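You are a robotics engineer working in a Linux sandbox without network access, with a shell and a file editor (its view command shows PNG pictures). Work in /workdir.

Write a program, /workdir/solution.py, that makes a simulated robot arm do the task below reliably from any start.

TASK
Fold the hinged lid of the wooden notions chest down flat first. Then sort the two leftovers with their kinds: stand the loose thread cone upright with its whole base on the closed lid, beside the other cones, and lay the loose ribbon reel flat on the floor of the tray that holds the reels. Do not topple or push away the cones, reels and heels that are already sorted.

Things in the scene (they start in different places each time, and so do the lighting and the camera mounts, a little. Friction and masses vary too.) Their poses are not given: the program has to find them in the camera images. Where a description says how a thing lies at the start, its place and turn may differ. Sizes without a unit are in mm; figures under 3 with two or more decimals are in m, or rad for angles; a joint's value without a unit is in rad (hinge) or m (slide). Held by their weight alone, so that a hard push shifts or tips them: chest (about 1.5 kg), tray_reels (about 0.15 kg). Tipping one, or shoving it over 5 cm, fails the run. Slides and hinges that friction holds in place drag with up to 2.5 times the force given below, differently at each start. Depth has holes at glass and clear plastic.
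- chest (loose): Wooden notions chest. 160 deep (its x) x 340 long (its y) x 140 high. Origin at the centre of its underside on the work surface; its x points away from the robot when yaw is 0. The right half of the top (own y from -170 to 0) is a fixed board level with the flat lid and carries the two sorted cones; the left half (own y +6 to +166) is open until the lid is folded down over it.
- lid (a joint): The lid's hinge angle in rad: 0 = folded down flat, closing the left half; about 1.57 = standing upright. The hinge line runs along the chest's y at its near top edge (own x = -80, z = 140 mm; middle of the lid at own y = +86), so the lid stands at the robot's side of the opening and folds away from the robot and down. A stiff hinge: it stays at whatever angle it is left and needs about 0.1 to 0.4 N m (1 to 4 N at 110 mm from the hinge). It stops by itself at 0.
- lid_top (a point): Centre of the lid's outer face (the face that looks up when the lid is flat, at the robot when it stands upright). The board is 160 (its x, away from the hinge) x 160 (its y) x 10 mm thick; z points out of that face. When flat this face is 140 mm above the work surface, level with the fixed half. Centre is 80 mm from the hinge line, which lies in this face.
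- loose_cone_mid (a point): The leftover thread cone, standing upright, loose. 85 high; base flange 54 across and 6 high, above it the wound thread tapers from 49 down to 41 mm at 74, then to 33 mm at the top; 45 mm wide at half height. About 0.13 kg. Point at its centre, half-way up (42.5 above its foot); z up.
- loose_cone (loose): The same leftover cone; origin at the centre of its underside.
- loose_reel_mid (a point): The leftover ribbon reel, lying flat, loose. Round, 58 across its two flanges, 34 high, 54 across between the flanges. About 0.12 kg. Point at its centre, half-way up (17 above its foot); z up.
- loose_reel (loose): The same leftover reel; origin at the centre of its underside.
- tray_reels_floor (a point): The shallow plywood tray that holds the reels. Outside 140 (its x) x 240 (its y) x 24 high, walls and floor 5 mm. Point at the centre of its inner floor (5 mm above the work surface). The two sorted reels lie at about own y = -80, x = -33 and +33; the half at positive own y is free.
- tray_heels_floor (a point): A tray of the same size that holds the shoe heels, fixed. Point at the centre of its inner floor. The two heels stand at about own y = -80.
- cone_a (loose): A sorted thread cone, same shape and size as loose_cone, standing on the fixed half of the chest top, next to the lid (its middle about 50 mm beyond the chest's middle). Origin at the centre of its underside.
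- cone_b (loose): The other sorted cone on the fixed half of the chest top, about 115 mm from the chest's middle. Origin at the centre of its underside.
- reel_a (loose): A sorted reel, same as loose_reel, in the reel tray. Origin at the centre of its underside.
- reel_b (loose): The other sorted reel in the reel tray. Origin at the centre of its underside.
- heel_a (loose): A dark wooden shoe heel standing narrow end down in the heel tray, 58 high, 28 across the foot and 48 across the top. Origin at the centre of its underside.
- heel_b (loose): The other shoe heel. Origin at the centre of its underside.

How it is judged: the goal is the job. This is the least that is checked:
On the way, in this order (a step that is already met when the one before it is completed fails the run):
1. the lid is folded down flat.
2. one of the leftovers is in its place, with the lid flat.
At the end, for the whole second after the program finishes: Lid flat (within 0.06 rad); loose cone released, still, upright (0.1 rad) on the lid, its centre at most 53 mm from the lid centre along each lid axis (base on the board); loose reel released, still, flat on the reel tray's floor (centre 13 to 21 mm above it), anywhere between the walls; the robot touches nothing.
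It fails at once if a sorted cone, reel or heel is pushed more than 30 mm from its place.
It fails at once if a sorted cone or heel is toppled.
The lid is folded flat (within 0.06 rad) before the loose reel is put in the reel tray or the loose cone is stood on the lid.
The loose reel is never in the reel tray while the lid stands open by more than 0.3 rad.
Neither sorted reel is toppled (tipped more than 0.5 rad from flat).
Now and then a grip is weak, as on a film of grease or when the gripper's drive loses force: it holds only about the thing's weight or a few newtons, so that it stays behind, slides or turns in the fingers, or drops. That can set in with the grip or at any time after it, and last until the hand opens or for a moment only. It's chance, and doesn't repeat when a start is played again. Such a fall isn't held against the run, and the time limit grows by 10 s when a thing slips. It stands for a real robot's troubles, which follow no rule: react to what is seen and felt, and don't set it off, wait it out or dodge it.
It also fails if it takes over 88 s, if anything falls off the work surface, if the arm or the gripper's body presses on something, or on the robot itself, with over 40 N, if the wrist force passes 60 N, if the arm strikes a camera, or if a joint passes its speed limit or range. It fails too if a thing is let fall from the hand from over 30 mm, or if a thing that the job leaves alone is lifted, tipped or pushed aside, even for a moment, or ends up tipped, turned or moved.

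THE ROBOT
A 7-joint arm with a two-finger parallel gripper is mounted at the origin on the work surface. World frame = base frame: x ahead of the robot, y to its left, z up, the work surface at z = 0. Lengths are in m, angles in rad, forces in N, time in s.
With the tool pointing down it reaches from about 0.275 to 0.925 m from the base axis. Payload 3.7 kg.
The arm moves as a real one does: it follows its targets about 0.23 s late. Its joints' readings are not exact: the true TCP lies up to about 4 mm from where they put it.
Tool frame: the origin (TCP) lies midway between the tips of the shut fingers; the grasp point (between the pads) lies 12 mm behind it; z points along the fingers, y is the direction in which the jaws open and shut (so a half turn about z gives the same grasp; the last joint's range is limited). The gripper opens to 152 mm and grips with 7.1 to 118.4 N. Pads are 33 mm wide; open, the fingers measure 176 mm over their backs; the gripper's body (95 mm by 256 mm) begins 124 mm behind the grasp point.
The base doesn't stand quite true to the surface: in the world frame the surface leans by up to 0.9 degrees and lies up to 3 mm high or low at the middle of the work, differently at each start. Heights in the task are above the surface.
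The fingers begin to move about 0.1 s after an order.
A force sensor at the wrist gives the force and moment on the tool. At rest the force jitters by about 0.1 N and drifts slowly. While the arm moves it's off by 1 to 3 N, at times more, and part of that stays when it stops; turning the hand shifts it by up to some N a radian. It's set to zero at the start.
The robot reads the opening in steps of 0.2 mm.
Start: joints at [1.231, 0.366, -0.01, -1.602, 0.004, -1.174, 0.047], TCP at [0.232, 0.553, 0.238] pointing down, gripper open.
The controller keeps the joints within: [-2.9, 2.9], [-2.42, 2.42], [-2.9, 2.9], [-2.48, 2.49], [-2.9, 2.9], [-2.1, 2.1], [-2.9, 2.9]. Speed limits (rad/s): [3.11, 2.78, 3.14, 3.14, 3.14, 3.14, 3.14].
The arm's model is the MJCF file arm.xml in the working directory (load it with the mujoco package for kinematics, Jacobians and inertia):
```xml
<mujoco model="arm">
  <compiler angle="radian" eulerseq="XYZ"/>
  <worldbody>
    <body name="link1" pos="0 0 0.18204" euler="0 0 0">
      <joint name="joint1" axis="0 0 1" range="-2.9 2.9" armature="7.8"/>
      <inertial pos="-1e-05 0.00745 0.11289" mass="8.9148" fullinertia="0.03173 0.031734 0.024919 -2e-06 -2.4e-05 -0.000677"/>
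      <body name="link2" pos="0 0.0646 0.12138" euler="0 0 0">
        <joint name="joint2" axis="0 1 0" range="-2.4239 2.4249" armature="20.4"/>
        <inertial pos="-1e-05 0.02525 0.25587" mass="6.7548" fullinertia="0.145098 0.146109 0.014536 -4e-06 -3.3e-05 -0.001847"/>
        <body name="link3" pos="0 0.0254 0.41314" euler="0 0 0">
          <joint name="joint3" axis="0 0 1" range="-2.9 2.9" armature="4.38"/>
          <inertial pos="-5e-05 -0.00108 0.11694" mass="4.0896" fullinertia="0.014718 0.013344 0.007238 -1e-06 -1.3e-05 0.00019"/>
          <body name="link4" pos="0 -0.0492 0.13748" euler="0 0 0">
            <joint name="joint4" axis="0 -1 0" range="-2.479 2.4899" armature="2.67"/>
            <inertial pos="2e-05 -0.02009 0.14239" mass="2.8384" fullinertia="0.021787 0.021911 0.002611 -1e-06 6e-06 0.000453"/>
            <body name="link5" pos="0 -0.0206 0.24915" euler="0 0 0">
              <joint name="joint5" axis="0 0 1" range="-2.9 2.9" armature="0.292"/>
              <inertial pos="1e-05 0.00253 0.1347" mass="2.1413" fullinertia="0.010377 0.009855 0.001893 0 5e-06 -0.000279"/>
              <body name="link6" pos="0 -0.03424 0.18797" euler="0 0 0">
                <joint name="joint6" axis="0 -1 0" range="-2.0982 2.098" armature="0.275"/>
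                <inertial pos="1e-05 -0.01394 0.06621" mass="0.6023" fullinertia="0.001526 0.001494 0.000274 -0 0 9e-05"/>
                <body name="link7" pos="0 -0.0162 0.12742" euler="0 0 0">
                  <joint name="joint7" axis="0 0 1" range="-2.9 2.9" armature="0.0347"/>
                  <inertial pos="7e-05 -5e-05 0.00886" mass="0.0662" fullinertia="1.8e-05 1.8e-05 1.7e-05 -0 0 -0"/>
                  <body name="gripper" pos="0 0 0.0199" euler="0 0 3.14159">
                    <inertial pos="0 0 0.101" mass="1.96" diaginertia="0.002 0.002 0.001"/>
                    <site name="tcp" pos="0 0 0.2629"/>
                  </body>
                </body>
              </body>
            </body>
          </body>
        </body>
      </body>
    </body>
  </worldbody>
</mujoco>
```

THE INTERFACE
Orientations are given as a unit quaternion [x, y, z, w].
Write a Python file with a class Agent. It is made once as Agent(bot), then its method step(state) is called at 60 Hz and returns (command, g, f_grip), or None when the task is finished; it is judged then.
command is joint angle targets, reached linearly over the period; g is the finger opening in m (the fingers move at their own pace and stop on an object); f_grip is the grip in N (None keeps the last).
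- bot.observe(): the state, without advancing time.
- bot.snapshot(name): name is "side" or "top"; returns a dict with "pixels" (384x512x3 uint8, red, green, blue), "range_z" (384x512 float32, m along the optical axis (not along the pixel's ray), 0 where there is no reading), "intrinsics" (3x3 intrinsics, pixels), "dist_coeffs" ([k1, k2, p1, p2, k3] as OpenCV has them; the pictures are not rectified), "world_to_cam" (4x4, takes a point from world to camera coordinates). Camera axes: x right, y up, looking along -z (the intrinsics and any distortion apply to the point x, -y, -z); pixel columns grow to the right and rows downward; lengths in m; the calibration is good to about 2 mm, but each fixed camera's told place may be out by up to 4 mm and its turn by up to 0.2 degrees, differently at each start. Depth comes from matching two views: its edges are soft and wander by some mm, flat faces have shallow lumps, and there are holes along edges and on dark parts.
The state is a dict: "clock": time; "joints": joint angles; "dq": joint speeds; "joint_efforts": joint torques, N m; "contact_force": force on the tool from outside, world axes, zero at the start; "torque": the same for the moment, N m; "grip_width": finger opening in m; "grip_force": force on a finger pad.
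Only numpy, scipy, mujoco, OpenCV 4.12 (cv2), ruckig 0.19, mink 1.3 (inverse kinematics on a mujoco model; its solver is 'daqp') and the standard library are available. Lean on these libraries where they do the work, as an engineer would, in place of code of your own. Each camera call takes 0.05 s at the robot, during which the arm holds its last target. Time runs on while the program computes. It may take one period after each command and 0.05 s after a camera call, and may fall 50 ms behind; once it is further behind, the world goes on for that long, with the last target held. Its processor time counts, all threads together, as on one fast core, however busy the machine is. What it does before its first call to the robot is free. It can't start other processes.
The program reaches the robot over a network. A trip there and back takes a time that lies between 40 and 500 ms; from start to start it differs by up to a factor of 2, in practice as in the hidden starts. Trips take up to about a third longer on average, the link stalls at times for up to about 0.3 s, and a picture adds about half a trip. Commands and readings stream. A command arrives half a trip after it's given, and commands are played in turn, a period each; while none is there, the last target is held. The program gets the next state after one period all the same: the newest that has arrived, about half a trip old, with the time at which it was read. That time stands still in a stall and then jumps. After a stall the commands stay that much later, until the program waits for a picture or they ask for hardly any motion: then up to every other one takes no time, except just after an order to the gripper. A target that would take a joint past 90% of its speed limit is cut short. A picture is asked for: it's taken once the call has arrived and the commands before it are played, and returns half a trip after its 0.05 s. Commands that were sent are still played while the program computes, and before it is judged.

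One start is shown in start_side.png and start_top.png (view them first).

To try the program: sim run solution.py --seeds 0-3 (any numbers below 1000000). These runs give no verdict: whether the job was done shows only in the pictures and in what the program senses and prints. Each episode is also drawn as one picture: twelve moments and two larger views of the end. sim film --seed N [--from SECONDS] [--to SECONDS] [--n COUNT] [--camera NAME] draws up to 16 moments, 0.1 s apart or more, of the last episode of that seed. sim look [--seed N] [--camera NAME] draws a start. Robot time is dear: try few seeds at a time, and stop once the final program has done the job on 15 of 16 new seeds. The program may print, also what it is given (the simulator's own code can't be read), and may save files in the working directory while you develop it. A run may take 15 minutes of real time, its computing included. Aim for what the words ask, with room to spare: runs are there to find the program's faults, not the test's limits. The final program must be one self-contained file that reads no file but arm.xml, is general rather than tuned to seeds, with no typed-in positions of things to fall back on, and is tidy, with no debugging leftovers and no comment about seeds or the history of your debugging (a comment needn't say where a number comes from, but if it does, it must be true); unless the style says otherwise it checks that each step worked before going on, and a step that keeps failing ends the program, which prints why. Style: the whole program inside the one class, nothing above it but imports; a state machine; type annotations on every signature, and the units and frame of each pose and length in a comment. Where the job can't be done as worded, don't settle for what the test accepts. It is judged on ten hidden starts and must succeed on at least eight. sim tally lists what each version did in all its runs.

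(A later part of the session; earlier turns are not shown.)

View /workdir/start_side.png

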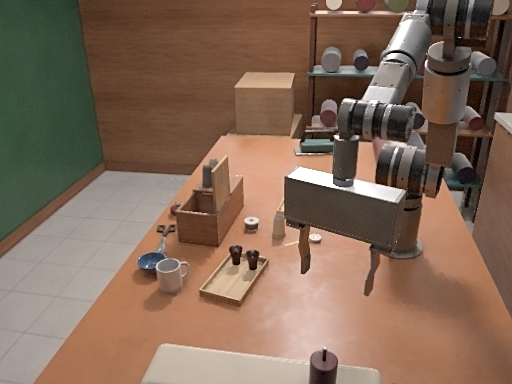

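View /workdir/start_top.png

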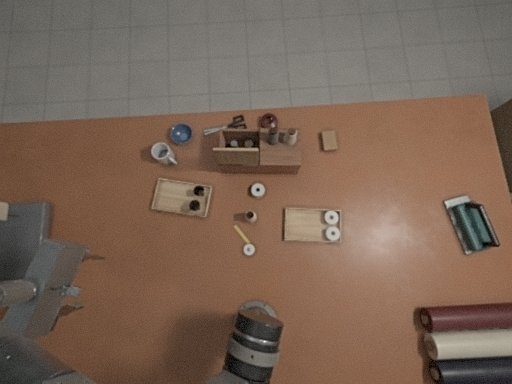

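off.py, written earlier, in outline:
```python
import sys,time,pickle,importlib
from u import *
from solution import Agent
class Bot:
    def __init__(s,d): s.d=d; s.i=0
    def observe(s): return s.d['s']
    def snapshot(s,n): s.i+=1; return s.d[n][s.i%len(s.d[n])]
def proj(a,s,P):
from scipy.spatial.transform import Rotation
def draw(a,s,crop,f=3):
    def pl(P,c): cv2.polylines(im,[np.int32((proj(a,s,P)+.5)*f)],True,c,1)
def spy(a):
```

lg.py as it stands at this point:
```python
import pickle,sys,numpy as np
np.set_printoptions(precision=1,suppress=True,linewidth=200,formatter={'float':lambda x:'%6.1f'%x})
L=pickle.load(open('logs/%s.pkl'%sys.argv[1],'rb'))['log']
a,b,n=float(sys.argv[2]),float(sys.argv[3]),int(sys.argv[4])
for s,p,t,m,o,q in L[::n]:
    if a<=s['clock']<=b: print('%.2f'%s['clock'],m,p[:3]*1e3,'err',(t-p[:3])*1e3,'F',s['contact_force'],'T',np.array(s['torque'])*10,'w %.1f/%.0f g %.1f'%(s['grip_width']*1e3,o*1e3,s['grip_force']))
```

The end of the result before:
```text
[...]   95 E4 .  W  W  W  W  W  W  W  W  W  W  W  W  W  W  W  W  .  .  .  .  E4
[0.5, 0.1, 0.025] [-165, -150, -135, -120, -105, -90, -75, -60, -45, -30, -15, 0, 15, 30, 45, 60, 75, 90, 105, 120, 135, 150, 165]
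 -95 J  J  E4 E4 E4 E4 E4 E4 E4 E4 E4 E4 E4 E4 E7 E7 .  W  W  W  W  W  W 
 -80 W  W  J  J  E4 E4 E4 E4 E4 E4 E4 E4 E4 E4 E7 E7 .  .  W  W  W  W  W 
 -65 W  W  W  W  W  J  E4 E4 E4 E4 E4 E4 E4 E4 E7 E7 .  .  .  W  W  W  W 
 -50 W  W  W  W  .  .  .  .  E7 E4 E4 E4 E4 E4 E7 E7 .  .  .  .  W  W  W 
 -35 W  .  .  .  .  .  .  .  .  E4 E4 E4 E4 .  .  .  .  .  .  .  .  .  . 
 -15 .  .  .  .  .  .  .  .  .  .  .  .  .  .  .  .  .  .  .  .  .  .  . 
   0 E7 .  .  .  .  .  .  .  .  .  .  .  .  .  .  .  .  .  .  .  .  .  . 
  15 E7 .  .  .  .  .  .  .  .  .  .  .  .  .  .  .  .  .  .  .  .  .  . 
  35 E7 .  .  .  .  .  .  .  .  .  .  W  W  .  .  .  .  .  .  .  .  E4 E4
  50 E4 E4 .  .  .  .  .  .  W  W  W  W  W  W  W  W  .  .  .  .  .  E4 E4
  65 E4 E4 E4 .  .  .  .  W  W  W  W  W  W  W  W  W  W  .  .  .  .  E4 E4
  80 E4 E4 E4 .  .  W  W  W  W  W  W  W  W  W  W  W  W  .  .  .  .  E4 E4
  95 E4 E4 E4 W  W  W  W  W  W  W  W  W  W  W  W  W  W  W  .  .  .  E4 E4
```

```bash
cd /workdir; cat > inject.py <<'E'

Logged = Agent
class Agent(Logged):
    knocked=False
    def _pick(self):
        p=self.plan
        r=np.random.default_rng(int(float(self.tag)*1e4))
        if not self.knocked and p.kind==WHAT=='cone':
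            self.knocked=True; c=self.lies['cone']
            hs=r.permutation(np.radians(np.arange(-180,180,20)))
            def room(h):
                pts=np.array([c[:3]+t*self._axis(h,0) for t in(.06,.1,.13)])
                a=np.r_[c[:2]-.05*self._axis(h,0)[:2],.07,(h+np.pi/2)%np.pi-np.pi/2,0]
                return min(self.gaps[0][self._cells(pts)].min()-.02,self._clearance(self._hand_points(.01),a[None]),.02)
            h=max(hs,key=room); print('   KNOCK',np.degrees(h))
            a=np.r_[c[:2]-.05*self._axis(h,0)[:2],.07,(h+np.pi/2)%np.pi-np.pi/2,0]; self.opening=.005
            yield from self._move(self._at_height(a,.3)); yield from self._move(a)
            yield from self._move(a+np.r_[.065*self._axis(h,0),0,0],.1)
            return 'inspect'
        if not self.knocked and p.kind==WHAT=='reel':
            self.knocked=True; c=self.lies['reel']; self.opening=.086; y=r.choice([-1.3,1.3]); t=-.7*np.sign(y)*np.sign(c[1]+1e-9)*-1
            t=-.6
            a=np.r_[c[:2],.019,0.,-.25]
            yield from self._move(self._at_height(a,.3)); yield from self._move(a,.3); yield from self._settle(); yield from self._close()
            yield from self._move(self._at_height(a,.25))
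            b=np.r_[.42,0.,.25,1.9,1.32]; yield from self._move(np.r_[.45,0.,.25,1.9,0]); yield from self._move(b)
            yield from self._move(self._at_height(b,.05),.2); yield from self._settle(); yield from self._touch_down(.03,self.sensed['contact_force'][2]+3); yield from self._release()
            yield from self._move(self._at_height(b,.3)); yield from self._move(np.r_[.45,0.,.3,1.9,0])
            return 'inspect'
        return (yield from super()._pick())
E
(cat solution.py devtail.py; echo "WHAT='cone'"; cat inject.py) > inj.py; sim run inj.py --seeds 4-7
```

```text
seed 4: ran (51.69 s, 0.77 s of it while the program computed)
  peaks (forces smoothed over 0.04 s; joint_speed as a share of its limit): {'wrist_N': 11.12, 'joint_speed': 0.55}
  printed:
       touch True z 0.1451 w 0.0100/0.0000
    11.3 lid -0.004 chest [ 0.7017 -0.1257 -0.1322] tray [ 0.481 -0.41  -0.223] {'reel': [0.4835, 0.0446, 0.017, 0.0, 1.5708], 'cone': [0.5591, -0.0146, 0.0425, 0.0, 1.5708]}
       plan cone [ 0.5591 -0.0146  0.043   0.      0.    ] [ 0.7117 -0.0504  0.183   0.      0.    ] [0.083 0.083 0.223 0.223] room 0.040 0.052
       KNOCK -119.99999999999999
    18.2 lid -0.000 chest [ 0.7015 -0.1238 -0.1347] tray [ 0.481 -0.41  -0.227] {'reel': [0.4838, 0.0451, 0.017, 0.0, 1.5708], 'cone': [0.5359, -0.0609, 0.0425, 0.0, 1.5708]}
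       plan cone [ 0.5359 -0.0609  0.043   0.      0.    ] [ 0.7117 -0.0485  0.183   0.      0.    ] [0.083 0.083 0.223 0.223] room 0.041 0.056
       touch True z 0.1837 w 0.0432/0.0432
    32.9 lid 0.024 chest [ 0.7012 -0.1249 -0.1355] tray [ 0.482 -0.41  -0.215] {'reel': [0.4821, 0.0449, 0.017, 0.0, 1.5708], 'cone': [0.7122, -0.046, 0.1825, 0.0, 1.5708]}
       plan reel [ 0.4821  0.0449  0.011  -0.1745  0.    ] [ 0.4894 -0.3762  0.016  -0.2618  0.    ] [0.063 0.063] room 0.113 0.026
       touch True z 0.0167 w 0.0568/0.0568
    49.6 lid 0.036 chest [ 0.7014 -0.1251 -0.1396] tray [ 0.481 -0.41  -0.225] {'reel': [0.4916, -0.376, 0.022, 0.0, 1.5708], 'cone': [0.7134, -0.0469, 0.1825, 0.0, 1.5708]}
     49.6 s: the lid is flat, the cone stands on it and the reel lies in its tray
    LOG 65.9976
seed 5: ran (52.84 s, 0.78 s of it while the program computed)
  peaks (forces smoothed over 0.04 s; joint_speed as a share of its limit): {'wrist_N': 21.13, 'joint_speed': 0.57}
  printed:
       touch True z 0.1428 w 0.0100/0.0000
    11.9 lid -0.001 chest [ 0.635  -0.0671 -0.0739] tray [ 0.43  -0.259  0.159] {'reel': [0.4689, -0.0467, 0.017, 0.0, 1.5708], 'cone': [0.4545, 0.0613, 0.0425, 0.0, 1.5708]}
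       plan cone [0.4545 0.0613 0.043  0.     0.    ] [0.6406 0.0087 0.183  0.     0.    ] [0.083 0.083 0.223 0.223] room 0.040 0.054
       KNOCK 160.0
    19.1 lid 0.001 chest [ 0.6353 -0.0673 -0.0711] tray [ 0.429 -0.26   0.166] {'reel': [0.4683, -0.0462, 0.017, 0.0, 1.5708], 'cone': [0.4051, 0.0787, 0.0425, 0.0, 1.5708]}
       plan cone [0.4051 0.0787 0.043  0.     0.    ] [0.6407 0.0086 0.183  0.     0.    ] [0.083 0.083 0.223 0.223] room 0.069 0.053
       touch True z 0.1833 w 0.0434/0.0434
    34.6 lid 0.010 chest [ 0.6349 -0.0681 -0.0632] tray [ 0.43  -0.26   0.161] {'reel': [0.4686, -0.0471, 0.017, 0.0, 1.5708], 'cone': [0.6407, 0.0077, 0.1825, 0.0, 1.5708]}
       plan reel [ 0.4686 -0.0471  0.011   0.      0.    ] [ 0.4241 -0.2251  0.016   0.      0.    ] [0.063 0.063] room 0.028 0.026
       touch True z 0.0163 w 0.0568/0.0568
    50.7 lid 0.010 chest [ 0.6351 -0.0662 -0.0637] tray [ 0.429 -0.26   0.158] {'reel': [0.4229, -0.2234, 0.022, 0.0, 1.5708], 'cone': [0.6406, 0.0084, 0.1825, 0.0, 1.5708]}
     50.7 s: the lid is flat, the cone stands on it and the reel lies in its tray
    LOG 50.3404
seed 6: ran (58.47 s, 0.87 s of it while the program computed)
  peaks (forces smoothed over 0.04 s; joint_speed as a share of its limit): {'wrist_N': 22.2, 'joint_speed': 0.58}
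  printed:
       touch True z 0.1408 w 0.0100/0.0000
    13.0 lid -0.001 chest [ 0.6859  0.0671 -0.0392] tray [ 0.403 -0.342  0.146] {'reel': [0.5109, 0.2125, 0.017, 0.0, 1.5708], 'cone': [0.527, -0.0456, 0.0425, 0.0, 1.5708]}
       plan cone [ 0.527  -0.0456  0.043   0.      0.    ] [0.6889 0.1431 0.183  0.     0.    ] [0.133 0.133 0.223 0.223] room 0.056 0.058
       KNOCK -80.0
    21.6 lid -0.005 chest [ 0.6865  0.0678 -0.0446] tray [ 0.404 -0.342  0.151] {'reel': [0.51, 0.2121, 0.017, 0.0, 1.5708], 'cone': [0.5316, -0.0891, 0.0425, 0.0, 1.5708]}
       plan cone [ 0.5316 -0.0891  0.043   0.      0.    ] [0.6899 0.1437 0.183  0.     0.    ] [0.133 0.133 0.223 0.223] room 0.056 0.058
       touch True z 0.1844 w 0.0431/0.0431
    37.7 lid 0.019 chest [ 0.6867  0.0678 -0.0462] tray [ 0.403 -0.342  0.147] {'reel': [0.5105, 0.213, 0.017, 0.0, 1.5708], 'cone': [0.6897, 0.1477, 0.1825, 0.0, 1.5708]}
       plan reel [0.5105 0.213  0.011  0.     0.    ] [ 0.3983 -0.3075  0.016   0.2618  0.    ] [0.063 0.063] room 0.032 0.026
       touch True z 0.0155 w 0.0569/0.0569
    56.2 lid 0.028 chest [ 0.6865  0.0676 -0.0381] tray [ 0.403 -0.342  0.148] {'reel': [0.3985, -0.3042, 0.022, 0.0, 1.5708], 'cone': [0.6903, 0.1473, 0.1825, 0.0, 1.5708]}
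     56.2 s: the lid is flat, the cone stands on it and the reel lies in its tray
    LOG 49.5219
seed 7: ran (71.86 s, 1.22 s of it while the program computed)
  peaks (forces smoothed over 0.04 s; joint_speed as a share of its limit): {'wrist_N': 15.55, 'joint_speed': 0.6}
  printed:
       touch True z 0.1399 w 0.0100/0.0000
    13.1 lid -0.005 chest [ 0.6696  0.0502 -0.091 ] tray [0.507 0.441 0.032] {'reel': [0.4411, -0.1535, 0.017, 0.0, 1.5708], 'cone': [0.4374, 0.0388, 0.0425, 0.0, 1.5708]}
       plan cone [0.4374 0.0388 0.043  0.     0.    ] [0.6765 0.1259 0.183  0.     0.    ] [0.083 0.083 0.223 0.223] room 0.125 0.050
       KNOCK 119.99999999999999
    21.0 lid -0.003 chest [ 0.6703  0.0495 -0.086 ] tray [0.506 0.441 0.026] {'reel': [0.44, -0.154, 0.017, 0.0, 1.5708], 'cone': [0.409, 0.0837, 0.0425, 0.0, 1.5708]}
       plan cone [0.409  0.0837 0.043  0.     0.    ] [0.6769 0.1252 0.183  0.     0.    ] [0.083 0.083 0.223 0.223] room 0.164 0.051
     27.4 s: the cone is slipping, setting it down
       touch False z 0.0330 w 0.0447/0.0432
     30.6 s: the cone was not felt to land
    34.4 lid -0.004 chest [ 0.6694  0.0492 -0.0904] tray [0.506 0.442 0.023] {'reel': [0.4414, -0.1545, 0.017, 0.0, 1.5708], 'cone': [0.4092, 0.0847, 0.0425, 0.0, 1.5708]}
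       plan cone [0.4092 0.0847 0.043  0.     0.    ] [0.6762 0.1249 0.183  0.     0.    ] [0.083 0.083 0.223 0.223] room 0.164 0.051
       touch True z 0.1832 w 0.0432/0.0432
    50.2 lid 0.015 chest [ 0.6691  0.0504 -0.0834] tray [0.506 0.441 0.024] {'reel': [0.4408, -0.1543, 0.017, 0.0, 1.5708], 'cone': [0.6744, 0.1259, 0.1825, 0.0, 1.5708]}
       plan reel [ 0.4408 -0.1543  0.011  -0.1745  0.    ] [ 0.5056  0.4765  0.016  -0.2618  0.    ] [0.063 0.063 0.063] room 0.072 0.028
       touch True z 0.0179 w 0.0568/0.0568
    69.7 lid 0.015 chest [ 0.6703  0.0503 -0.0931] tray [0.506 0.441 0.022] {'reel': [0.5013, 0.4756, 0.022, 0.0, 1.5708], 'cone': [0.6749, 0.1261, 0.1825, 0.0, 1.5708]}
     69.7 s: the lid is flat, the cone stands on it and the reel lies in its tray
    LOG 50.4346
seed 4 drawn, picture: /workdir/pics/film_23_4.png
seed 5 drawn, picture: /workdir/pics/film_23_5.png
seed 6 drawn, picture: /workdir/pics/film_23_6.png
seed 7 drawn, picture: /workdir/pics/film_23_7.png
4 run
```

```bash
cd /workdir; python lg.py 50.4346 26.2 31.5 6; cat > inject.py <<'E'

Logged = Agent
class Agent(Logged):
    knocked=False
    def _pick(self):
        p=self.plan
        r=np.random.default_rng(int(float(self.tag)*1e4))
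        if not self.knocked and p.kind==WHAT:
            self.knocked=True; c=self.lies[WHAT]; self.opening=p.shape.opening
            t0,t1,z0,z1=(0,.85,.05,.05) if WHAT=='cone' else (-.5,.8,.022,.035)
            a=np.r_[c[:2],z0,p.grasp[3],t0]
            if t0: a[3]=0
            xs=np.array([[x,y,0] for x in np.arange(.44,.56,.02) for y in np.arange(-.15,.16,.03)]); g=np.minimum(self.gaps[0][self._cells(xs)],.1)+r.random(len(xs))*.01
            for _ in range(200):
                b=np.r_[xs[g.argmax()][:2],z1,r.uniform(-2.4,2.4),t1*r.choice([-1,1]) if t0==0 else t1]
                if self._clearance(p.hand,b[None])>.02 and self._is_reachable([self.LOOKOUT,self._at_height(a,.3),self._at_height(b,.25),b,self._at_height(b,.3),self.LOOKOUT]): break
            print('   TOPPLE',b.round(2))
            yield from self._move(self._at_height(a,.3),.65); yield from self._move(a); yield from self._settle(); yield from self._close()
            yield from self._move(self._at_height(a,.25)); yield from self._move(self._at_height(b,.25)); yield from self._move(b+[0,0,.015,0,0],.3); yield from self._settle()
            yield from self._touch_down(z1-.015,self.sensed['contact_force'][2]+3); yield from self._release()
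            return 'inspect'
        return (yield from super()._pick())
E
(cat solution.py devtail.py; echo "WHAT='cone'"; cat inject.py) > inj.py; sim run inj.py --seeds 8-11
```

```text
26.26 _pick [ 409.0   83.7   43.0] err [   0.3   -0.1    0.7] F [  -0.3   -0.9   -0.4] T [  -0.4    0.2    0.1] w 78.1/69 g 0.0
26.37 _pick [ 409.0   83.7   43.0] err [   0.5   -0.1    0.6] F [  -0.4   -0.3    0.3] T [  -0.6    0.3   -0.1] w 77.8/63 g 0.0
26.45 _pick [ 409.0   83.7   43.0] err [   0.5   -0.1    0.4] F [  -0.4   -0.5    0.0] T [  -0.3    0.3   -0.2] w 74.7/57 g 0.0
26.56 _pick [ 409.0   83.7   43.0] err [   0.4   -0.1    0.3] F [  -0.1   -0.7   -0.1] T [  -0.6    0.4    0.1] w 68.8/51 g 0.0
26.68 _pick [ 409.0   83.7   43.0] err [   0.2    0.2    0.1] F [   0.1   -1.0   -0.2] T [  -0.6    0.2   -0.1] w 61.9/45 g 0.0
26.77 _pick [ 409.0   83.7   43.0] err [   0.1    0.3    0.1] F [   0.1   -0.9   -0.2] T [  -0.6    0.2   -0.1] w 56.4/39 g 0.0
26.86 _pick [ 409.0   83.7   43.0] err [   0.1    0.3    0.0] F [   0.1   -0.8   -0.1] T [  -0.5    0.2   -0.1] w 50.9/33 g 0.0
26.97 _pick [ 409.0   83.7   43.0] err [   0.1   -0.2    0.0] F [  -0.3   -1.6   -0.4] T [  -1.3    0.4   -0.1] w 44.4/27 g 0.1
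27.06 _pick [ 409.0   83.7   43.0] err [   0.0   -0.3    0.0] F [  -0.1   -0.8   -0.8] T [   0.0    0.3   -0.0] w 43.2/21 g 24.9
27.16 _carry [ 409.0   83.7   43.0] err [   0.1   -0.3    0.0] F [  -0.8   -0.8    2.1] T [  -0.5    1.3   -0.3] w 43.2/0 g 25.0
27.27 _carry [ 409.0   83.7   44.3] err [   0.1   -0.3   -1.3] F [   0.0   -0.9    1.4] T [  -0.3   -0.2   -0.3] w 43.6/0 g 8.3
27.38 _carry [ 409.0   83.7   45.0] err [   0.1   -0.3   -2.0] F [  -0.0   -0.8    1.2] T [  -0.2   -0.1   -0.3] w 43.6/0 g 8.2
27.43 _place [ 409.0   83.7   44.6] err [   0.1   -0.3   -1.5] F [  -0.0   -0.7    1.3] T [  -0.2   -0.2   -0.3] w 43.6/0 g 8.2
27.57 _place [ 409.0   83.7   44.1] err [   0.1   -0.3   -1.1] F [   0.0   -0.8    1.2] T [  -0.2   -0.2   -0.3] w 43.6/0 g 8.2
27.67 _place [ 409.0   83.7   43.7] err [   0.1   -0.3   -0.6] F [   0.2   -0.7    1.4] T [  -0.2   -0.1   -0.3] w 43.6/0 g 8.2
27.77 _place [ 409.0   83.7   43.2] err [   0.1   -0.3   -0.2] F [   0.2   -0.6    1.3] T [  -0.3   -0.2   -0.1] w 43.6/0 g 8.2
27.86 _place [ 409.0   83.7   42.8] err [   0.1   -0.3    0.3] F [   0.2   -0.8    1.4] T [  -0.5   -0.2   -0.5] w 43.6/0 g 8.2
27.98 _place [ 409.0   83.7   42.3] err [   0.1   -0.3    0.7] F [   0.1   -0.8    1.4] T [  -0.4   -0.0   -0.3] w 43.6/0 g 8.2
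28.07 _place [ 409.0   83.7   41.9] err [   0.1   -0.3    1.2] F [   0.2   -0.7    1.3] T [  -0.3   -0.2    0.1] w 43.6/0 g 8.2
28.17 _place [ 409.0   83.7   41.4] err [   0.1   -0.3    1.6] F [   0.0   -0.9    1.4] T [  -0.4   -0.1   -0.4] w 43.6/0 g 8.2
28.27 _place [ 409.0   83.7   41.1] err [   0.1   -0.3    1.9] F [   0.1   -1.0    1.5] T [  -0.1   -0.1   -0.2] w 43.6/0 g 8.2
28.35 _place [ 409.0   83.7   41.1] err [   0.1   -0.3    1.9] F [   0.2   -0.8    1.3] T [  -0.3   -0.2   -0.3] w 43.6/0 g 8.2
28.47 _place [ 409.0   83.7   41.1] err [   0.1   -0.3    1.9] F [  -0.0   -0.9    1.3] T [  -0.4   -0.1   -0.2] w 43.6/0 g 8.2
28.53 _place [ 409.0   83.7   41.1] err [   0.1   -0.3    1.9] F [   0.0   -1.0    1.3] T [  -0.3   -0.2   -0.1] w 43.6/0 g 8.2
28.67 _place [ 409.0   83.7   41.1] err [   0.4    0.0    1.9] F [  -0.8   -1.0    1.6] T [  -1.2    1.0   -0.1] w 43.6/0 g 8.2
28.76 _place [ 409.0   83.7   40.7] err [   0.4    0.1    1.6] F [   0.2   -0.3    1.8] T [   1.2   -0.7   -0.1] w 43.7/0 g 8.2
28.85 _place [ 409.0   83.7   40.2] err [  -0.2   -0.1    1.4] F [  -0.2    0.2    1.4] T [   1.3   -0.3   -0.2] w 43.7/0 g 8.2
28.98 _place [ 409.0   83.7   39.8] err [  -0.3   -0.2    1.4] F [  -0.3   -0.2    1.9] T [   1.4    0.2   -0.2] w 43.9/0 g 8.2
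29.04 _place [ 409.0   83.7   39.3] err [  -0.3   -0.2    1.6] F [  -0.1   -0.1    1.7] T [   1.0    0.3   -0.1] w 43.9/0 g 8.2
29.15 _place [ 409.0   83.7   38.9] err [  -0.3   -0.2    1.6] F [   0.0   -0.4    1.3] T [   0.3    0.3   -0.0] w 43.9/0 g 8.2
29.24 _place [ 409.0   83.7   38.4] err [  -0.2   -0.2    1.7] F [  -0.2   -0.4    1.7] T [   0.2    0.2   -0.1] w 43.9/0 g 8.2
29.38 _place [ 409.0   83.7   38.0] err [  -0.2   -0.2    1.6] F [   0.2   -0.6    1.9] T [  -0.0    0.5   -0.1] w 44.0/0 g 8.2
29.46 _place [ 409.0   83.7   37.5] err [  -0.1   -0.1    1.7] F [  -0.1   -0.1    1.9] T [   0.0    0.1   -0.2] w 44.0/0 g 8.2
29.57 _place [ 409.0   83.7   37.1] err [  -0.1   -0.2    1.7] F [  -0.1   -0.5    1.8] T [  -0.0    0.2   -0.2] w 44.2/0 g 8.2
29.67 _place [ 409.0   83.7   36.6] err [  -0.1   -0.2    1.7] F [  -0.5   -0.6    1.6] T [   0.3    0.3   -0.2] w 44.2/0 g 8.2
29.76 _place [ 409.0   83.7   36.2] err [  -0.0   -0.2    1.7] F [  -0.4   -0.5    1.9] T [   0.7    0.1   -0.0] w 44.2/0 g 8.2
29.86 _place [ 409.0   83.7   35.7] err [  -0.0   -0.2    1.8] F [  -0.5   -0.0    1.7] T [   1.0    0.3    0.1] w 44.4/0 g 8.2
29.97 _place [ 409.0   83.7   35.3] err [  -0.0   -0.2    1.7] F [  -0.3    0.1    2.0] T [   1.6    0.4    0.1] w 44.4/0 g 8.2
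30.07 _place [ 409.0   83.7   34.8] err [  -0.0   -0.2    1.7] F [  -0.2    0.2    1.8] T [   1.7    0.3   -0.3] w 44.4/0 g 8.2
30.15 _place [ 409.0   83.7   34.4] err [  -0.0   -0.2    1.8] F [  -0.5    0.2    1.9] T [   1.7    0.1    0.0] w 44.5/0 g 8.2
30.27 _place [ 409.0   83.7   33.9] err [  -0.0   -0.2    1.7] F [  -0.5   -0.0    2.2] T [   1.3    0.3    0.0] w 44.5/0 g 8.2
30.37 _place [ 409.0   83.7   33.5] err [  -0.0   -0.2    1.7] F [  -0.4   -0.2    1.6] T [   1.5    0.2   -0.2] w 44.5/0 g 8.2
30.46 _place [ 409.0   83.7   33.0] err [  -0.0   -0.2    1.7] F [  -0.2    0.2    2.2] T [   1.5    0.2   -0.0] w 44.7/0 g 8.2
30.54 _place [ 409.0   83.7   33.0] err [  -0.0   -0.2    1.4] F [  -0.3    0.2    2.0] T [   1.3    0.4    0.1] w 44.7/0 g 8.2
30.67 _place [ 409.0   83.7   33.0] err [  -0.0   -0.2    0.8] F [  -0.5    0.2    2.0] T [   1.5    0.3   -0.2] w 44.7/0 g 8.2
30.76 _place [ 409.0   83.7   33.0] err [  -0.0   -0.2    0.5] F [  -0.5    0.2    1.9] T [   1.3    0.2    0.0] w 44.8/0 g 8.2
30.87 _place [ 409.0   83.7   33.0] err [  -0.0   -0.2    0.2] F [  -0.4   -0.0    1.6] T [   1.4    0.1   -0.2] w 44.8/78 g 8.2
30.97 _place [ 409.0   83.7   33.0] err [  -0.0   -0.3    0.1] F [  -0.5    0.1    1.6] T [   1.6    0.3   -0.0] w 44.8/78 g 8.2
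31.07 _place [ 409.0   83.7   33.0] err [  -0.0   -0.2    0.0] F [  -0.4    0.3    1.7] T [   1.6    0.3   -0.0] w 44.8/78 g 8.2
31.15 _place [ 409.0   83.7   33.0] err [  -0.2   -0.3   -0.0] F [  -0.2   -0.7    0.2] T [  -0.4    0.1    0.3] w 53.9/78 g 0.0
31.25 _place [ 409.0   83.7   33.0] err [  -0.2   -0.3   -0.0] F [  -0.1   -0.6   -0.1] T [  -0.4    0.2    0.1] w 72.8/78 g 0.0
31.38 _place [ 409.0   83.7   35.1] err [  -0.2   -0.3   -2.2] F [  -0.2   -0.5    0.1] T [  -0.5    0.1    0.0] w 77.6/78 g 0.0
31.44 _place [ 409.0   83.7   48.3] err [  -0.2   -0.3  -15.3] F [  -0.0   -0.7    0.1] T [  -0.5    0.0   -0.1] w 77.9/78 g 0.0
seed 8: ran (70.43 s, 0.72 s of it while the program computed)
  peaks (forces smoothed over 0.04 s; joint_speed as a share of its limit): {'wrist_N': 19.44, 'joint_speed': 0.57}
  printed:
       touch True z 0.1396 w 0.0100/0.0000
    12.8 lid 0.000 chest [0.6833 0.0157 0.0845] tray [ 0.531  0.331 -0.035] {'reel': [0.4401, -0.0288, 0.017, 0.0, 1.5708], 'cone': [0.5084, 0.0713, 0.0425, 0.0, 1.5708]}
       plan cone [0.5084 0.0713 0.043  0.     0.    ] [0.6769 0.0914 0.183  0.     0.    ] [0.083 0.083 0.223 0.223] room 0.054 0.050
       TOPPLE [ 0.44  0.12  0.05  1.22 -0.85]
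       touch True z 0.0476 w 0.0423/0.0780
    28.4 lid 0.001 chest [0.6838 0.0168 0.0884] tray [ 0.531  0.331 -0.027] {'reel': [0.4408, -0.0286, 0.017, 0.0, 1.5708], 'cone': [0.4331, 0.1024, 0.0248, -1.9188, -0.1118]}
    29.5 lid -0.002 chest [0.6837 0.016  0.0808] tray [ 0.531  0.331 -0.033] {'reel': [0.4397, -0.0269, 0.017, 0.0, 1.5708], 'cone': [0.4327, 0.1009, 0.0257, -1.9225, -0.1187]}
       plan cone [ 0.4328  0.1011  0.0193  1.2191 -0.7854] [0.6776 0.0855 0.1831 1.5708 0.9041] [0.089 0.089 0.223 0.223] room 0.053 0.092
       touch True z 0.1848 w 0.0434/0.0434
    50.6 lid 0.013 chest [0.6835 0.0167 0.0794] tray [ 0.531  0.332 -0.031] {'reel': [0.4396, -0.0291, 0.017, 0.0, 1.5708], 'cone': [0.6754, 0.0835, 0.1825, 0.0, 1.5708]}
       plan reel [ 0.4396 -0.0291  0.011   0.      0.    ] [0.5316 0.3666 0.016  0.     0.    ] [0.063 0.063 0.063] room 0.042 0.026
       touch True z 0.0180 w 0.0569/0.0569
    68.4 lid 0.028 chest [0.6841 0.016  0.0842] tray [ 0.531  0.331 -0.032] {'reel': [0.5313, 0.3639, 0.022, 0.0, 1.5708], 'cone': [0.6752, 0.0837, 0.1825, 0.0, 1.5708]}
     68.4 s: the lid is flat, the cone stands on it and the reel lies in its tray
    LOG 66.1948
seed 9: ran (69.64 s, 0.87 s of it while the program computed)
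  peaks (forces smoothed over 0.04 s; joint_speed as a share of its limit): {'wrist_N': 18.89, 'joint_speed': 0.55}
  printed:
       touch True z 0.1426 w 0.0100/0.0000
    11.8 lid -0.004 chest [ 0.6602 -0.0043  0.0771] tray [ 0.506 -0.287  0.144] {'reel': [0.5175, -0.0651, 0.017, 0.0, 1.5708], 'cone': [0.4783, 0.087, 0.0425, 0.0, 1.5708]}
       plan cone [0.4783 0.087  0.043  0.     0.    ] [0.6543 0.0715 0.183  0.     0.    ] [0.083 0.083 0.223 0.223] room 0.073 0.052
       TOPPLE [ 0.46  0.12  0.05  1.31 -0.85]
       touch True z 0.0500 w 0.0423/0.0780
    27.3 lid -0.003 chest [ 0.66   -0.0041  0.0777] tray [ 0.506 -0.287  0.141] {'reel': [0.5163, -0.0638, 0.017, 0.0, 1.5708], 'cone': [0.4576, 0.1079, 0.0252, -1.8004, -0.0736]}
    28.5 lid -0.001 chest [ 0.6601 -0.0046  0.0781] tray [ 0.507 -0.287  0.147] {'reel': [0.516, -0.063, 0.017, 0.0, 1.5708], 'cone': [0.459, 0.1102, 0.0255, -1.8505, -0.0719]}
       plan cone [ 0.459   0.1103  0.0195  1.2911 -0.7854] [0.6526 0.0653 0.1828 1.309  0.8573] [0.119 0.119 0.223 0.223] room 0.012 0.078
       touch True z 0.1770 w 0.0444/0.0450
    51.5 lid 0.014 chest [ 0.6599 -0.0045  0.0746] tray [ 0.506 -0.288  0.145] {'reel': [0.5159, -0.0621, 0.017, 0.0, 1.5708], 'cone': [0.6532, 0.0753, 0.1825, 0.0, 1.5708]}
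       plan reel [ 0.5159 -0.0621  0.011   0.      0.    ] [ 0.5012 -0.2529  0.016   0.      0.    ] [0.063 0.063] room 0.012 0.023
       touch True z 0.0165 w 0.0568/0.0568
    67.5 lid 0.013 chest [ 0.6602 -0.0045  0.0785] tray [ 0.506 -0.287  0.139] {'reel': [0.5034, -0.2471, 0.022, 0.0, 1.5708], 'cone': [0.6537, 0.0756, 0.1825, 0.0, 1.5708]}
     67.5 s: the lid is flat, the cone stands on it and the reel lies in its tray
    LOG 65.7682
seed 10: ran (33.78 s, 0.33 s of it while the program computed)
  peaks (forces smoothed over 0.04 s; joint_speed as a share of its limit): {'wrist_N': 13.17, 'joint_speed': 0.55}
  printed:
       touch True z 0.1400 w 0.0100/0.0000
    12.6 lid -0.004 chest [ 0.6089 -0.1155 -0.1237] tray [0.441 0.295 0.211] {'reel': [0.4429, -0.1874, 0.017, 0.0, 1.5708], 'cone': [0.471, -0.0172, 0.0425, 0.0, 1.5708]}
       plan cone [ 0.471  -0.0172  0.043   0.      0.    ] [ 0.6183 -0.0401  0.183   0.      0.    ] [0.083 0.083 0.223 0.223] room 0.046 0.060
       TOPPLE [0.44 0.   0.05 1.53 0.85]
       touch False z 0.0250 w 0.0005/0.0780
     31.7 s: giving up: the loose cone is not in view
    LOG 66.5235
seed 11: stopped at 7.28 s: the force at the wrist passed 60 N (7.28 s)
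  peaks (forces smoothed over 0.04 s; joint_speed as a share of its limit): {'wrist_N': 62.53, 'joint_speed': 0.28}
seed 8 drawn, picture: /workdir/pics/film_27_8.png
seed 9 drawn, picture: /workdir/pics/film_27_9.png
seed 10 drawn, picture: /workdir/pics/film_27_10.png
seed 11 drawn, picture: /workdir/pics/film_27_11.png
4 run
```

View /workdir/pics/film_27_11.png

View /workdir/pics/film_27_10.png

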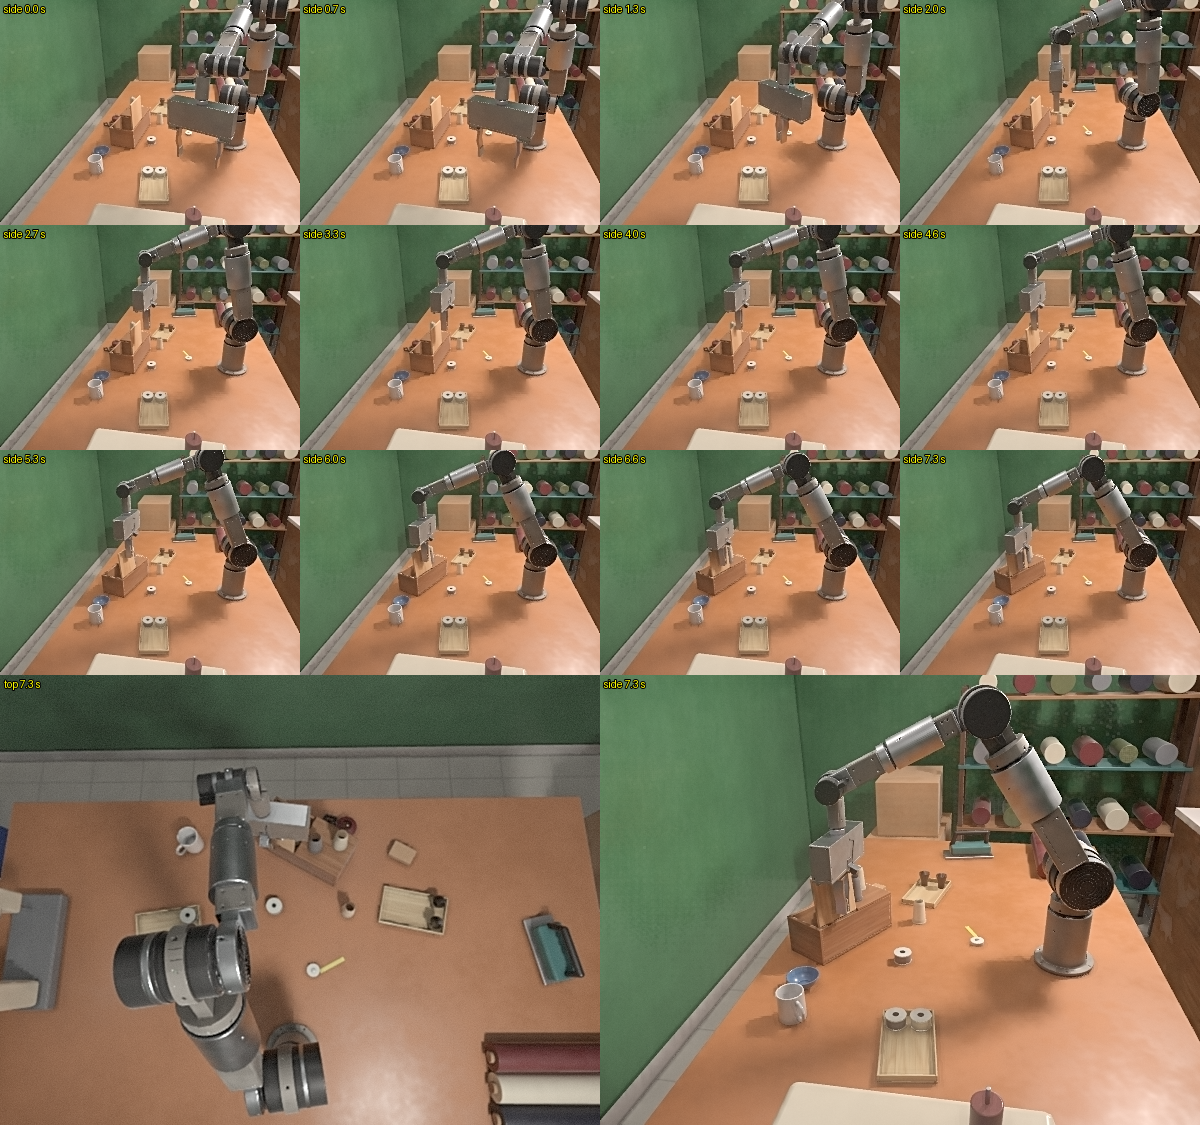

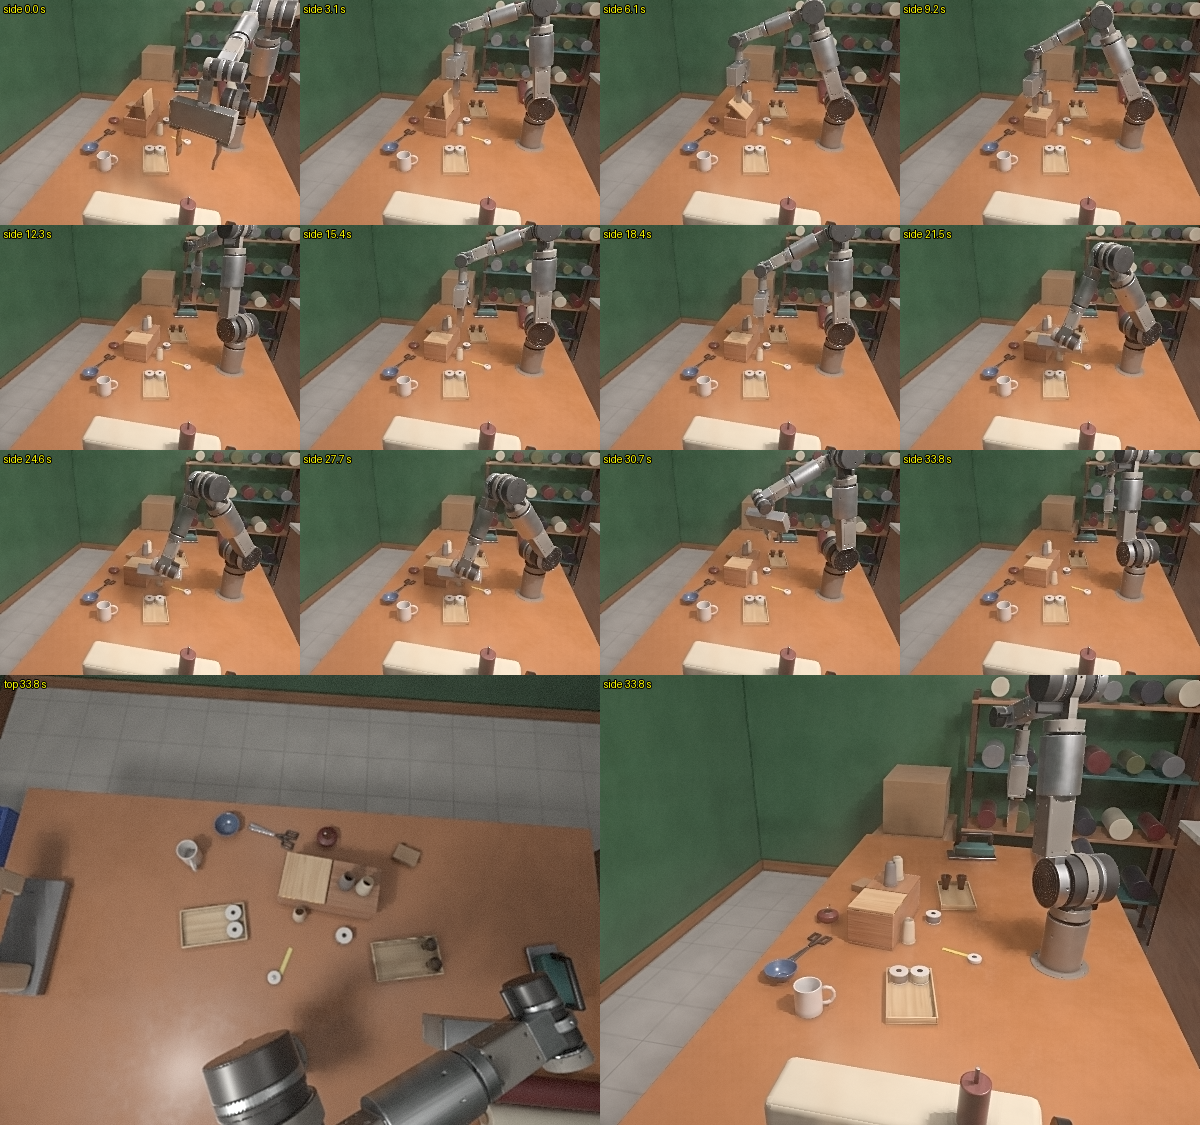

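```bash
cd /workdir; cat > short.py <<'E'

L2=Agent
class Agent(L2):
    def step(self,s):
        if s['clock']>5.6: self.routine=None
        return super().step(s)
E
cat solution.py devtail.py short.py > inj.py; sim run inj.py --seeds 11 | tee o.txt; python lg.py $(grep LOG o.txt | awk '{print $2}') 3 6 5
cat > t4.py <<'E'
import pickle,glob,numpy as np
for f in sorted(glob.glob('logs/*')):
    L=[r for r in pickle.load(open(f,'rb'))['log'] if r[3].startswith('_fold') and r[0]['clock']>3]
    g=[r[0]['grip_force']*2 for r in L if .146<r[2][2]<.152]
    if g: print(f,'tau %.2f'%(np.median(g)*.12))
E
python t4.py
cat > rp.py <<'E'
from off import *
class RB:
    def __init__(s,D): s.D=D; s.i=0
    def observe(s): return s.D['log'][0][0]
    def snapshot(s,n):
        t,m,x=s.D['shots'][s.i]; assert m==n; s.i+=1; s.last=getattr(s,'last',{}); s.last[n]=x; return x
def replay(tag):
    D=pickle.load(open('logs/%s.pkl'%tag,'rb'));b=RB(D);a=Agent(b);spy(a);next(a.routine);a.pose=a.LOOKOUT
    while b.i<len(D['shots']):
        while D['shots'][b.i][1]!='top': b.i+=1
        top,side=a._level(a._capture('top',2)),a._level(a._capture('side',1));a._measure_chest(top,side);a._locate_trays(top);print('look',b.i)
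        try: a._locate_leftovers(top,side)
        except RuntimeError as e: print(e)
        yield a,b,top,side
if __name__=='__main__':
    for a,b,top,side in replay(sys.argv[1]):
        u,v=proj(a,b.last['top'],a.lies['cone'][:3])[0].astype(int)
        print(np.where(top.valid,top.rise*1e3,-99).astype(int)[v-9:v+10,u-9:u+10])
    print((a.backdrop*1e3).astype(int)[v-9:v+10,u-9:u+10])
E
python rp.py 66.5235
```

```text
seed 11: ran (7.22 s)
  peaks (forces smoothed over 0.04 s; joint_speed as a share of its limit): {'wrist_N': 6.92, 'joint_speed': 0.28}
  printed:
    LOG 66.1806
seed 11 drawn, picture: /workdir/pics/film_28_11.png
1 run
3.05 _fold [ 548.0   85.6  277.6] err [  -1.4    0.0    0.3] F [  -0.4    0.4    0.5] T [  -0.1   -0.0   -0.0] w 10.0/10 g 0.0
3.13 _fold [ 550.3   85.3  278.1] err [  -3.1    0.3   -0.1] F [  -0.6    0.3    0.1] T [   0.2    0.0    0.0] w 10.0/10 g 0.0
3.22 _fold [ 554.8   84.6  279.2] err [  -7.4    0.9   -1.0] F [  -0.8    0.1    0.0] T [  -0.0   -0.1    0.0] w 10.0/10 g 0.0
3.30 _fold [ 560.1   83.9  280.1] err [ -12.4    1.6   -1.8] F [  -1.2    0.1   -0.1] T [   0.0    0.4    0.1] w 10.0/10 g 0.0
3.38 _fold [ 565.5   83.1  280.9] err [ -16.3    2.3   -2.5] F [  -1.3    0.8   -0.4] T [  -0.0    0.9   -0.1] w 10.0/10 g 0.0
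3.47 _fold [ 570.9   82.4  281.5] err [ -18.2    3.0   -2.6] F [  -0.4    0.2    1.2] T [   0.0    0.7    0.0] w 10.0/10 g 0.0
3.55 _fold [ 576.3   81.6  281.8] err [ -18.5    3.4   -2.4] F [  -0.8    0.2    1.0] T [   0.3   -0.2    0.1] w 10.0/10 g 0.0
3.63 _fold [ 581.7   80.9  281.5] err [ -20.0    3.3   -1.4] F [  -0.5    0.9    0.1] T [  -0.0    0.4    0.1] w 10.0/10 g 0.0
3.72 _fold [ 587.0   80.1  280.6] err [ -21.3    3.2   -0.1] F [  -1.0    0.8   -0.2] T [  -0.0    0.1    0.2] w 10.0/10 g 0.0
3.72 _fold [ 592.3   79.4  279.5] err [ -26.6    3.9    1.0] F [  -1.0    0.8   -0.2] T [  -0.0    0.1    0.2] w 10.0/10 g 0.0
3.72 _fold [ 597.6   78.7  278.1] err [ -31.8    4.6    2.4] F [  -1.0    0.8   -0.2] T [  -0.0    0.1    0.2] w 10.0/10 g 0.0
3.97 _fold [ 602.7   78.0  276.6] err [ -23.2    3.1    4.5] F [   0.5    0.7    0.6] T [  -0.0   -0.7    0.1] w 10.0/10 g 0.0
4.04 _fold [ 607.7   77.3  274.9] err [ -26.0    3.4    5.8] F [   0.1    0.2    0.2] T [   0.0   -0.4    0.2] w 10.0/10 g 0.0
4.13 _fold [ 612.7   76.6  273.0] err [ -29.2    3.7    7.8] F [  -1.4   -0.0   -0.4] T [  -0.0    0.5   -0.1] w 10.0/10 g 0.0
4.20 _fold [ 617.5   75.9  271.0] err [ -31.8    4.2   10.1] F [  -1.5    0.6   -0.4] T [   0.1    0.5    0.0] w 10.0/10 g 0.0
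4.30 _fold [ 622.2   75.2  268.7] err [ -32.8    4.8   11.6] F [  -5.7    1.4    3.1] T [   2.1   12.1   -0.5] w 10.0/10 g 2.2
4.38 _fold [ 626.8   74.6  266.3] err [ -32.4    5.0   12.7] F [  -4.2    1.3    4.6] T [   2.5   10.9   -0.6] w 10.0/10 g 2.2
4.47 _fold [ 631.3   74.0  263.7] err [ -31.6    5.0   13.7] F [  -4.6    2.1    4.6] T [   2.9   10.6   -0.5] w 10.0/10 g 2.2
4.55 _fold [ 635.6   73.4  261.0] err [ -30.8    4.8   14.6] F [  -4.9    1.7    4.2] T [   2.8   10.7   -0.5] w 10.0/10 g 2.2
4.62 _fold [ 639.8   72.8  258.1] err [ -30.5    4.8   15.8] F [  -5.5    1.8    4.7] T [   2.8   10.6   -0.7] w 10.0/10 g 2.2
4.72 _fold [ 643.9   72.2  255.0] err [ -29.3    4.5   16.7] F [  -4.5    1.6    4.5] T [   2.8   10.5   -0.6] w 10.0/10 g 2.3
4.80 _fold [ 647.8   71.7  251.9] err [ -28.7    4.3   17.8] F [  -4.5    2.1    4.8] T [   2.8   10.9   -0.5] w 10.0/10 g 2.3
4.88 _fold [ 651.5   71.2  248.5] err [ -28.6    4.2   19.1] F [  -3.9    1.7    4.8] T [   2.9   10.7   -0.5] w 10.0/10 g 2.3
4.94 _fold [ 655.1   70.7  245.1] err [ -29.0    4.1   20.6] F [  -3.8    1.3    4.3] T [   2.9   10.7   -0.4] w 10.0/10 g 2.3
5.05 _fold [ 658.6   70.2  241.5] err [ -27.6    3.7   20.7] F [  -4.9    1.2    5.0] T [   3.2   11.1   -0.5] w 10.0/10 g 2.4
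5.13 _fold [ 661.9   69.7  237.9] err [ -26.3    3.6   21.6] F [  -5.5    2.1    5.6] T [   2.5   11.4   -0.7] w 10.0/10 g 2.5
5.20 _fold [ 665.0   69.3  234.1] err [ -25.5    3.6   23.0] F [  -4.4    1.9    4.8] T [   2.7   10.8   -0.4] w 10.0/10 g 2.4
5.30 _fold [ 667.9   68.9  230.2] err [ -23.0    3.5   23.2] F [  -4.8    1.6    5.0] T [   2.8   10.6   -0.4] w 10.0/10 g 2.3
5.38 _fold [ 670.7   68.5  226.3] err [ -21.8    3.4   23.9] F [  -4.7    1.9    5.4] T [   3.1   10.8   -0.4] w 10.0/10 g 2.4
5.47 _fold [ 673.3   68.1  222.2] err [ -20.5    3.3   24.5] F [  -4.6    1.9    4.2] T [   2.9   10.7   -0.3] w 10.0/10 g 2.4
5.55 _fold [ 675.7   67.8  218.1] err [ -19.3    3.1   25.2] F [  -4.3    2.3    5.2] T [   3.1   10.5   -0.5] w 10.0/10 g 2.4
logs/49.5219.pkl tau 0.27
logs/50.0684.pkl tau 0.33
logs/50.1263.pkl tau 0.48
logs/50.3404.pkl tau 0.27
logs/50.4346.pkl tau 0.15
logs/65.7682.pkl tau 0.40
logs/65.9976.pkl tau 0.13
logs/65.9986.pkl tau 0.20
logs/66.1948.pkl tau 0.52
logs/66.5235.pkl tau 0.15
logs/67.2186.pkl tau 0.32
look 5
      reel 0.05 [ 0.4716 -0.02    0.017   0.      1.5708] area 2204
      reel 0.60 [ 0.4429 -0.1874  0.017   0.      1.5708] area 2522
      cone 0.03 [ 0.8218 -0.0899  0.0425  0.      1.5708] area 5037
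      cone 0.52 [ 0.471  -0.0172  0.0425  0.      1.5708] area 2204
[[ -3  -1  -3  -3  -2   0  -2   0   3   3   1  -2   0  -2   0  -1  -2  -2  -2]
 [  0   2   2  -1   0   0  -1   1   1  -1  -1   1   0  -3  -3  -2   0  -3  -2]
 [  0   0   3   0  -5   0   0   0   0   0   0   1   0   1  -2   0  -3  -5   0]
 [ -1   0  -1   0   1   2   0   2   0   1   3   1   2   0   0  -2   0  -1  -2]
 [  1   0   2  -2   0   0   3   4  11  16  14  13  11   4   1   0  -4  -5  -3]
 [ -2   0   1   1   2  -1   1  17  29  37  34  39  37  20   5  -4  -3  -1  -5]
 [  0   1   0  -1   3   5  14 -99  35  33  28  30  36  34  16   8  -1  -3  -4]
 [  0  -1   2   0  -2   8 -99  33  16   8  10  15  13  26 -99  21   9  -3  -3]
 [  3  -1   0   1   1  14 -99 -99  10   0   1   1   3   7 -99  36  18   3  -1]
 [  1   0   0   0   7 -99 -99  21   3   0  -2   0   0   1 -99  41  37  12   0]
 [ -1  -1  -2   0   8  44 -99 -99   5   2   1   0  -1   6  31  42 -99  23   0]
 [  0   0   0   1   8  37  55 -99  15   8   6   6  11  18  45  47  49  23   3]
 [ -1   1   1   1   8  29  53  54 -99 -99  39  40  42  47  54  51  41  17   0]
 [ -1  -2   0  -1   6  23  44  59  61  63  64  65  62  63  52  44  29  10  -2]
 [  0  -1   0  -2   4  15  27  44  54  56  60  59  55  50  36  25  15   3   1]
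 [ -1   0   0  -1   2   6  14  28  37  42  41  38  35  30  17  12   4   1  -1]
 [  0   0  -3  -3   1   0   9  10  18  22  20  22  20  11   8   4   0  -2   0]
 [ -1  -3   0  -3   0   1   4   6  10  13  11  10   3   4   2   0  -2   0   1]
 [ -2   0  -2  -2  -1  -3   1   5   3   2   2   5   3  -1  -3   0   0   0  -1]]
look 8
      reel 0.13 [ 0.5049 -0.0237  0.0313  0.1084 -0.0204] area 1157
      reel 0.73 [ 0.4425 -0.1871  0.017   0.      1.5708] area 2616
      reel 0.73 [ 0.4426 -0.187   0.017   0.      1.5708] area 2579
the loose cone is not in view
[[  -2   -1   -2   -3    0    2   18   42   23    5    2    2    0    0    5   23   26   11 -134]
 [   1   -2    1    1    0    8   29   41   25   12   -2   -2    0    1   13   45   44   14    1]
 [  -1    0   -1    1    1   12   35   48   34   15    1    2    1    7   25   55   43   15    1]
 [   1    1    0    0    0   11   31   54   52   27   22   17   20   25   48   61   44   18    1]
 [   1    1    1    1    2   11   26   47   60   62   62   58   59   57   60   58   40   14    0]
 [  -1   -1    2    2    0    4   13   32   46   59   68   72   72   69   59   54   33   10   -1]
 [  -1    1   -1    0    1    0    8   16   31   43   56   60   60   57   50   38   24    9    1]
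 [   0    2    1    0   -2    1    3    5   17   28   40   42   42   41   36   26   15    1    0]
 [   0    0   -1    0    0    2   -1    1    8   16   19   24   23   25   21    6    7    0    0]
 [   3   -1    0   -1    0   -3   -5    1    1    8    6   10    9    6    9    3    0    2    0]
 [   0    0    0    2   -1    1    0   -1    2    0    1    0    2    1    0   -1    1   -1   -1]
 [   0   -1    1    1    0    3    0    0    1    0    0    0    2    1   -1    0   -1   -1   -4]
 [   0   -1   -3   -1    2    0    1    2   -2   -1    0    0    0    3    0    1   -3    0   -2]
 [   0   -1   -1    0    0    1    0    0    0    0    1    2    2    3    0   -1   -2    0    0]
 [  -4    0   -1    1    1    0    2    1   -1    1    1    0    0    1   -2    0    0    2    0]
 [   0    1   -2    0    3    2   -1    0    0    4    0    0    1    0    0   -2    2    0    1]
 [  -1    0    0    0    1    1    1    2    0    3    3    0    0    0    1   -2   -1   -1   -1]
 [   0   -2    0    0    0    2    0    5    4   -2    0    2    0    0   -3    0   -1   -1    0]
 [  -5    0    1   -1    1    1    3    1    2    0    2    0    0   -3    0   -2    0    0    0]]
[[ 2  2  2  2  0  0  1  3  3  0  3  1  1  0  0  1  1  1  3]
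 [ 2  3  3  3  0  0  1  0  0  0  0  0  0  1  1  0  0  0  0]
 [ 2  3  3  3  2  2  0  0  0  0  0  0  0  0  0  0  0  0  0]
 [ 1  3  3  3  2  0  0  0  0  0  0  0  0  0  0  0  0  0  0]
 [ 1  2  2  2  0  0  0  0  0  0  0  0  0  0  0  0  0  0 -1]
 [ 1  2  2  0  0  0  0  0  0  0  0  0  0  0  0  0  0  0 -1]
 [ 1  2  2  0  0  0  0  0  0  0  0  0  0  0  0  0  0  0  0]
 [ 3  3  0  0  0  0  0  0  0  0  0  0  0  0  0  0  0  0  0]
 [ 3  3  0  0  0  0  0  0  0  0  0  0  0  0  0  0  0  0  0]
 [ 3  0  0  0  0  0  0  0  0  0  0  0  0  0  0  0  0  0  0]
 [ 1  0  0  0  0  0  0  0  0  0  0  0  0  0  0  0  0  0  0]
 [ 1  0  0  0  0  0  0  0  0  0  0  0  0  0  0  0  0  0  0]
 [ 1  0  0  0  0  0  0  0  0  0  0  0  0  0  0  0  0  0  0]
 [ 1  0  0  0  0  0  0  0  0  0  0  0  0  0  0  0  0  0  0]
 [ 0  0  0  0  0  0  0  0  0  0  0  0  0  0  0  0  0  0  0]
 [ 0  0  0  0  0  0  0  0  0  0  0  0  0  0  0  0  0  0  0]
 [ 0  0  0  2  0  0  0  0  0  0  0  0  0  0  0  0  0  0  1]
 [ 0  0  0  1  1  0  0  0  0  0  0  0  0  0  0  0  0  1  1]
 [ 0  0  0  1  1  4  0  0  0  0  0  0  0  0  0  0  1  1  1]]
```

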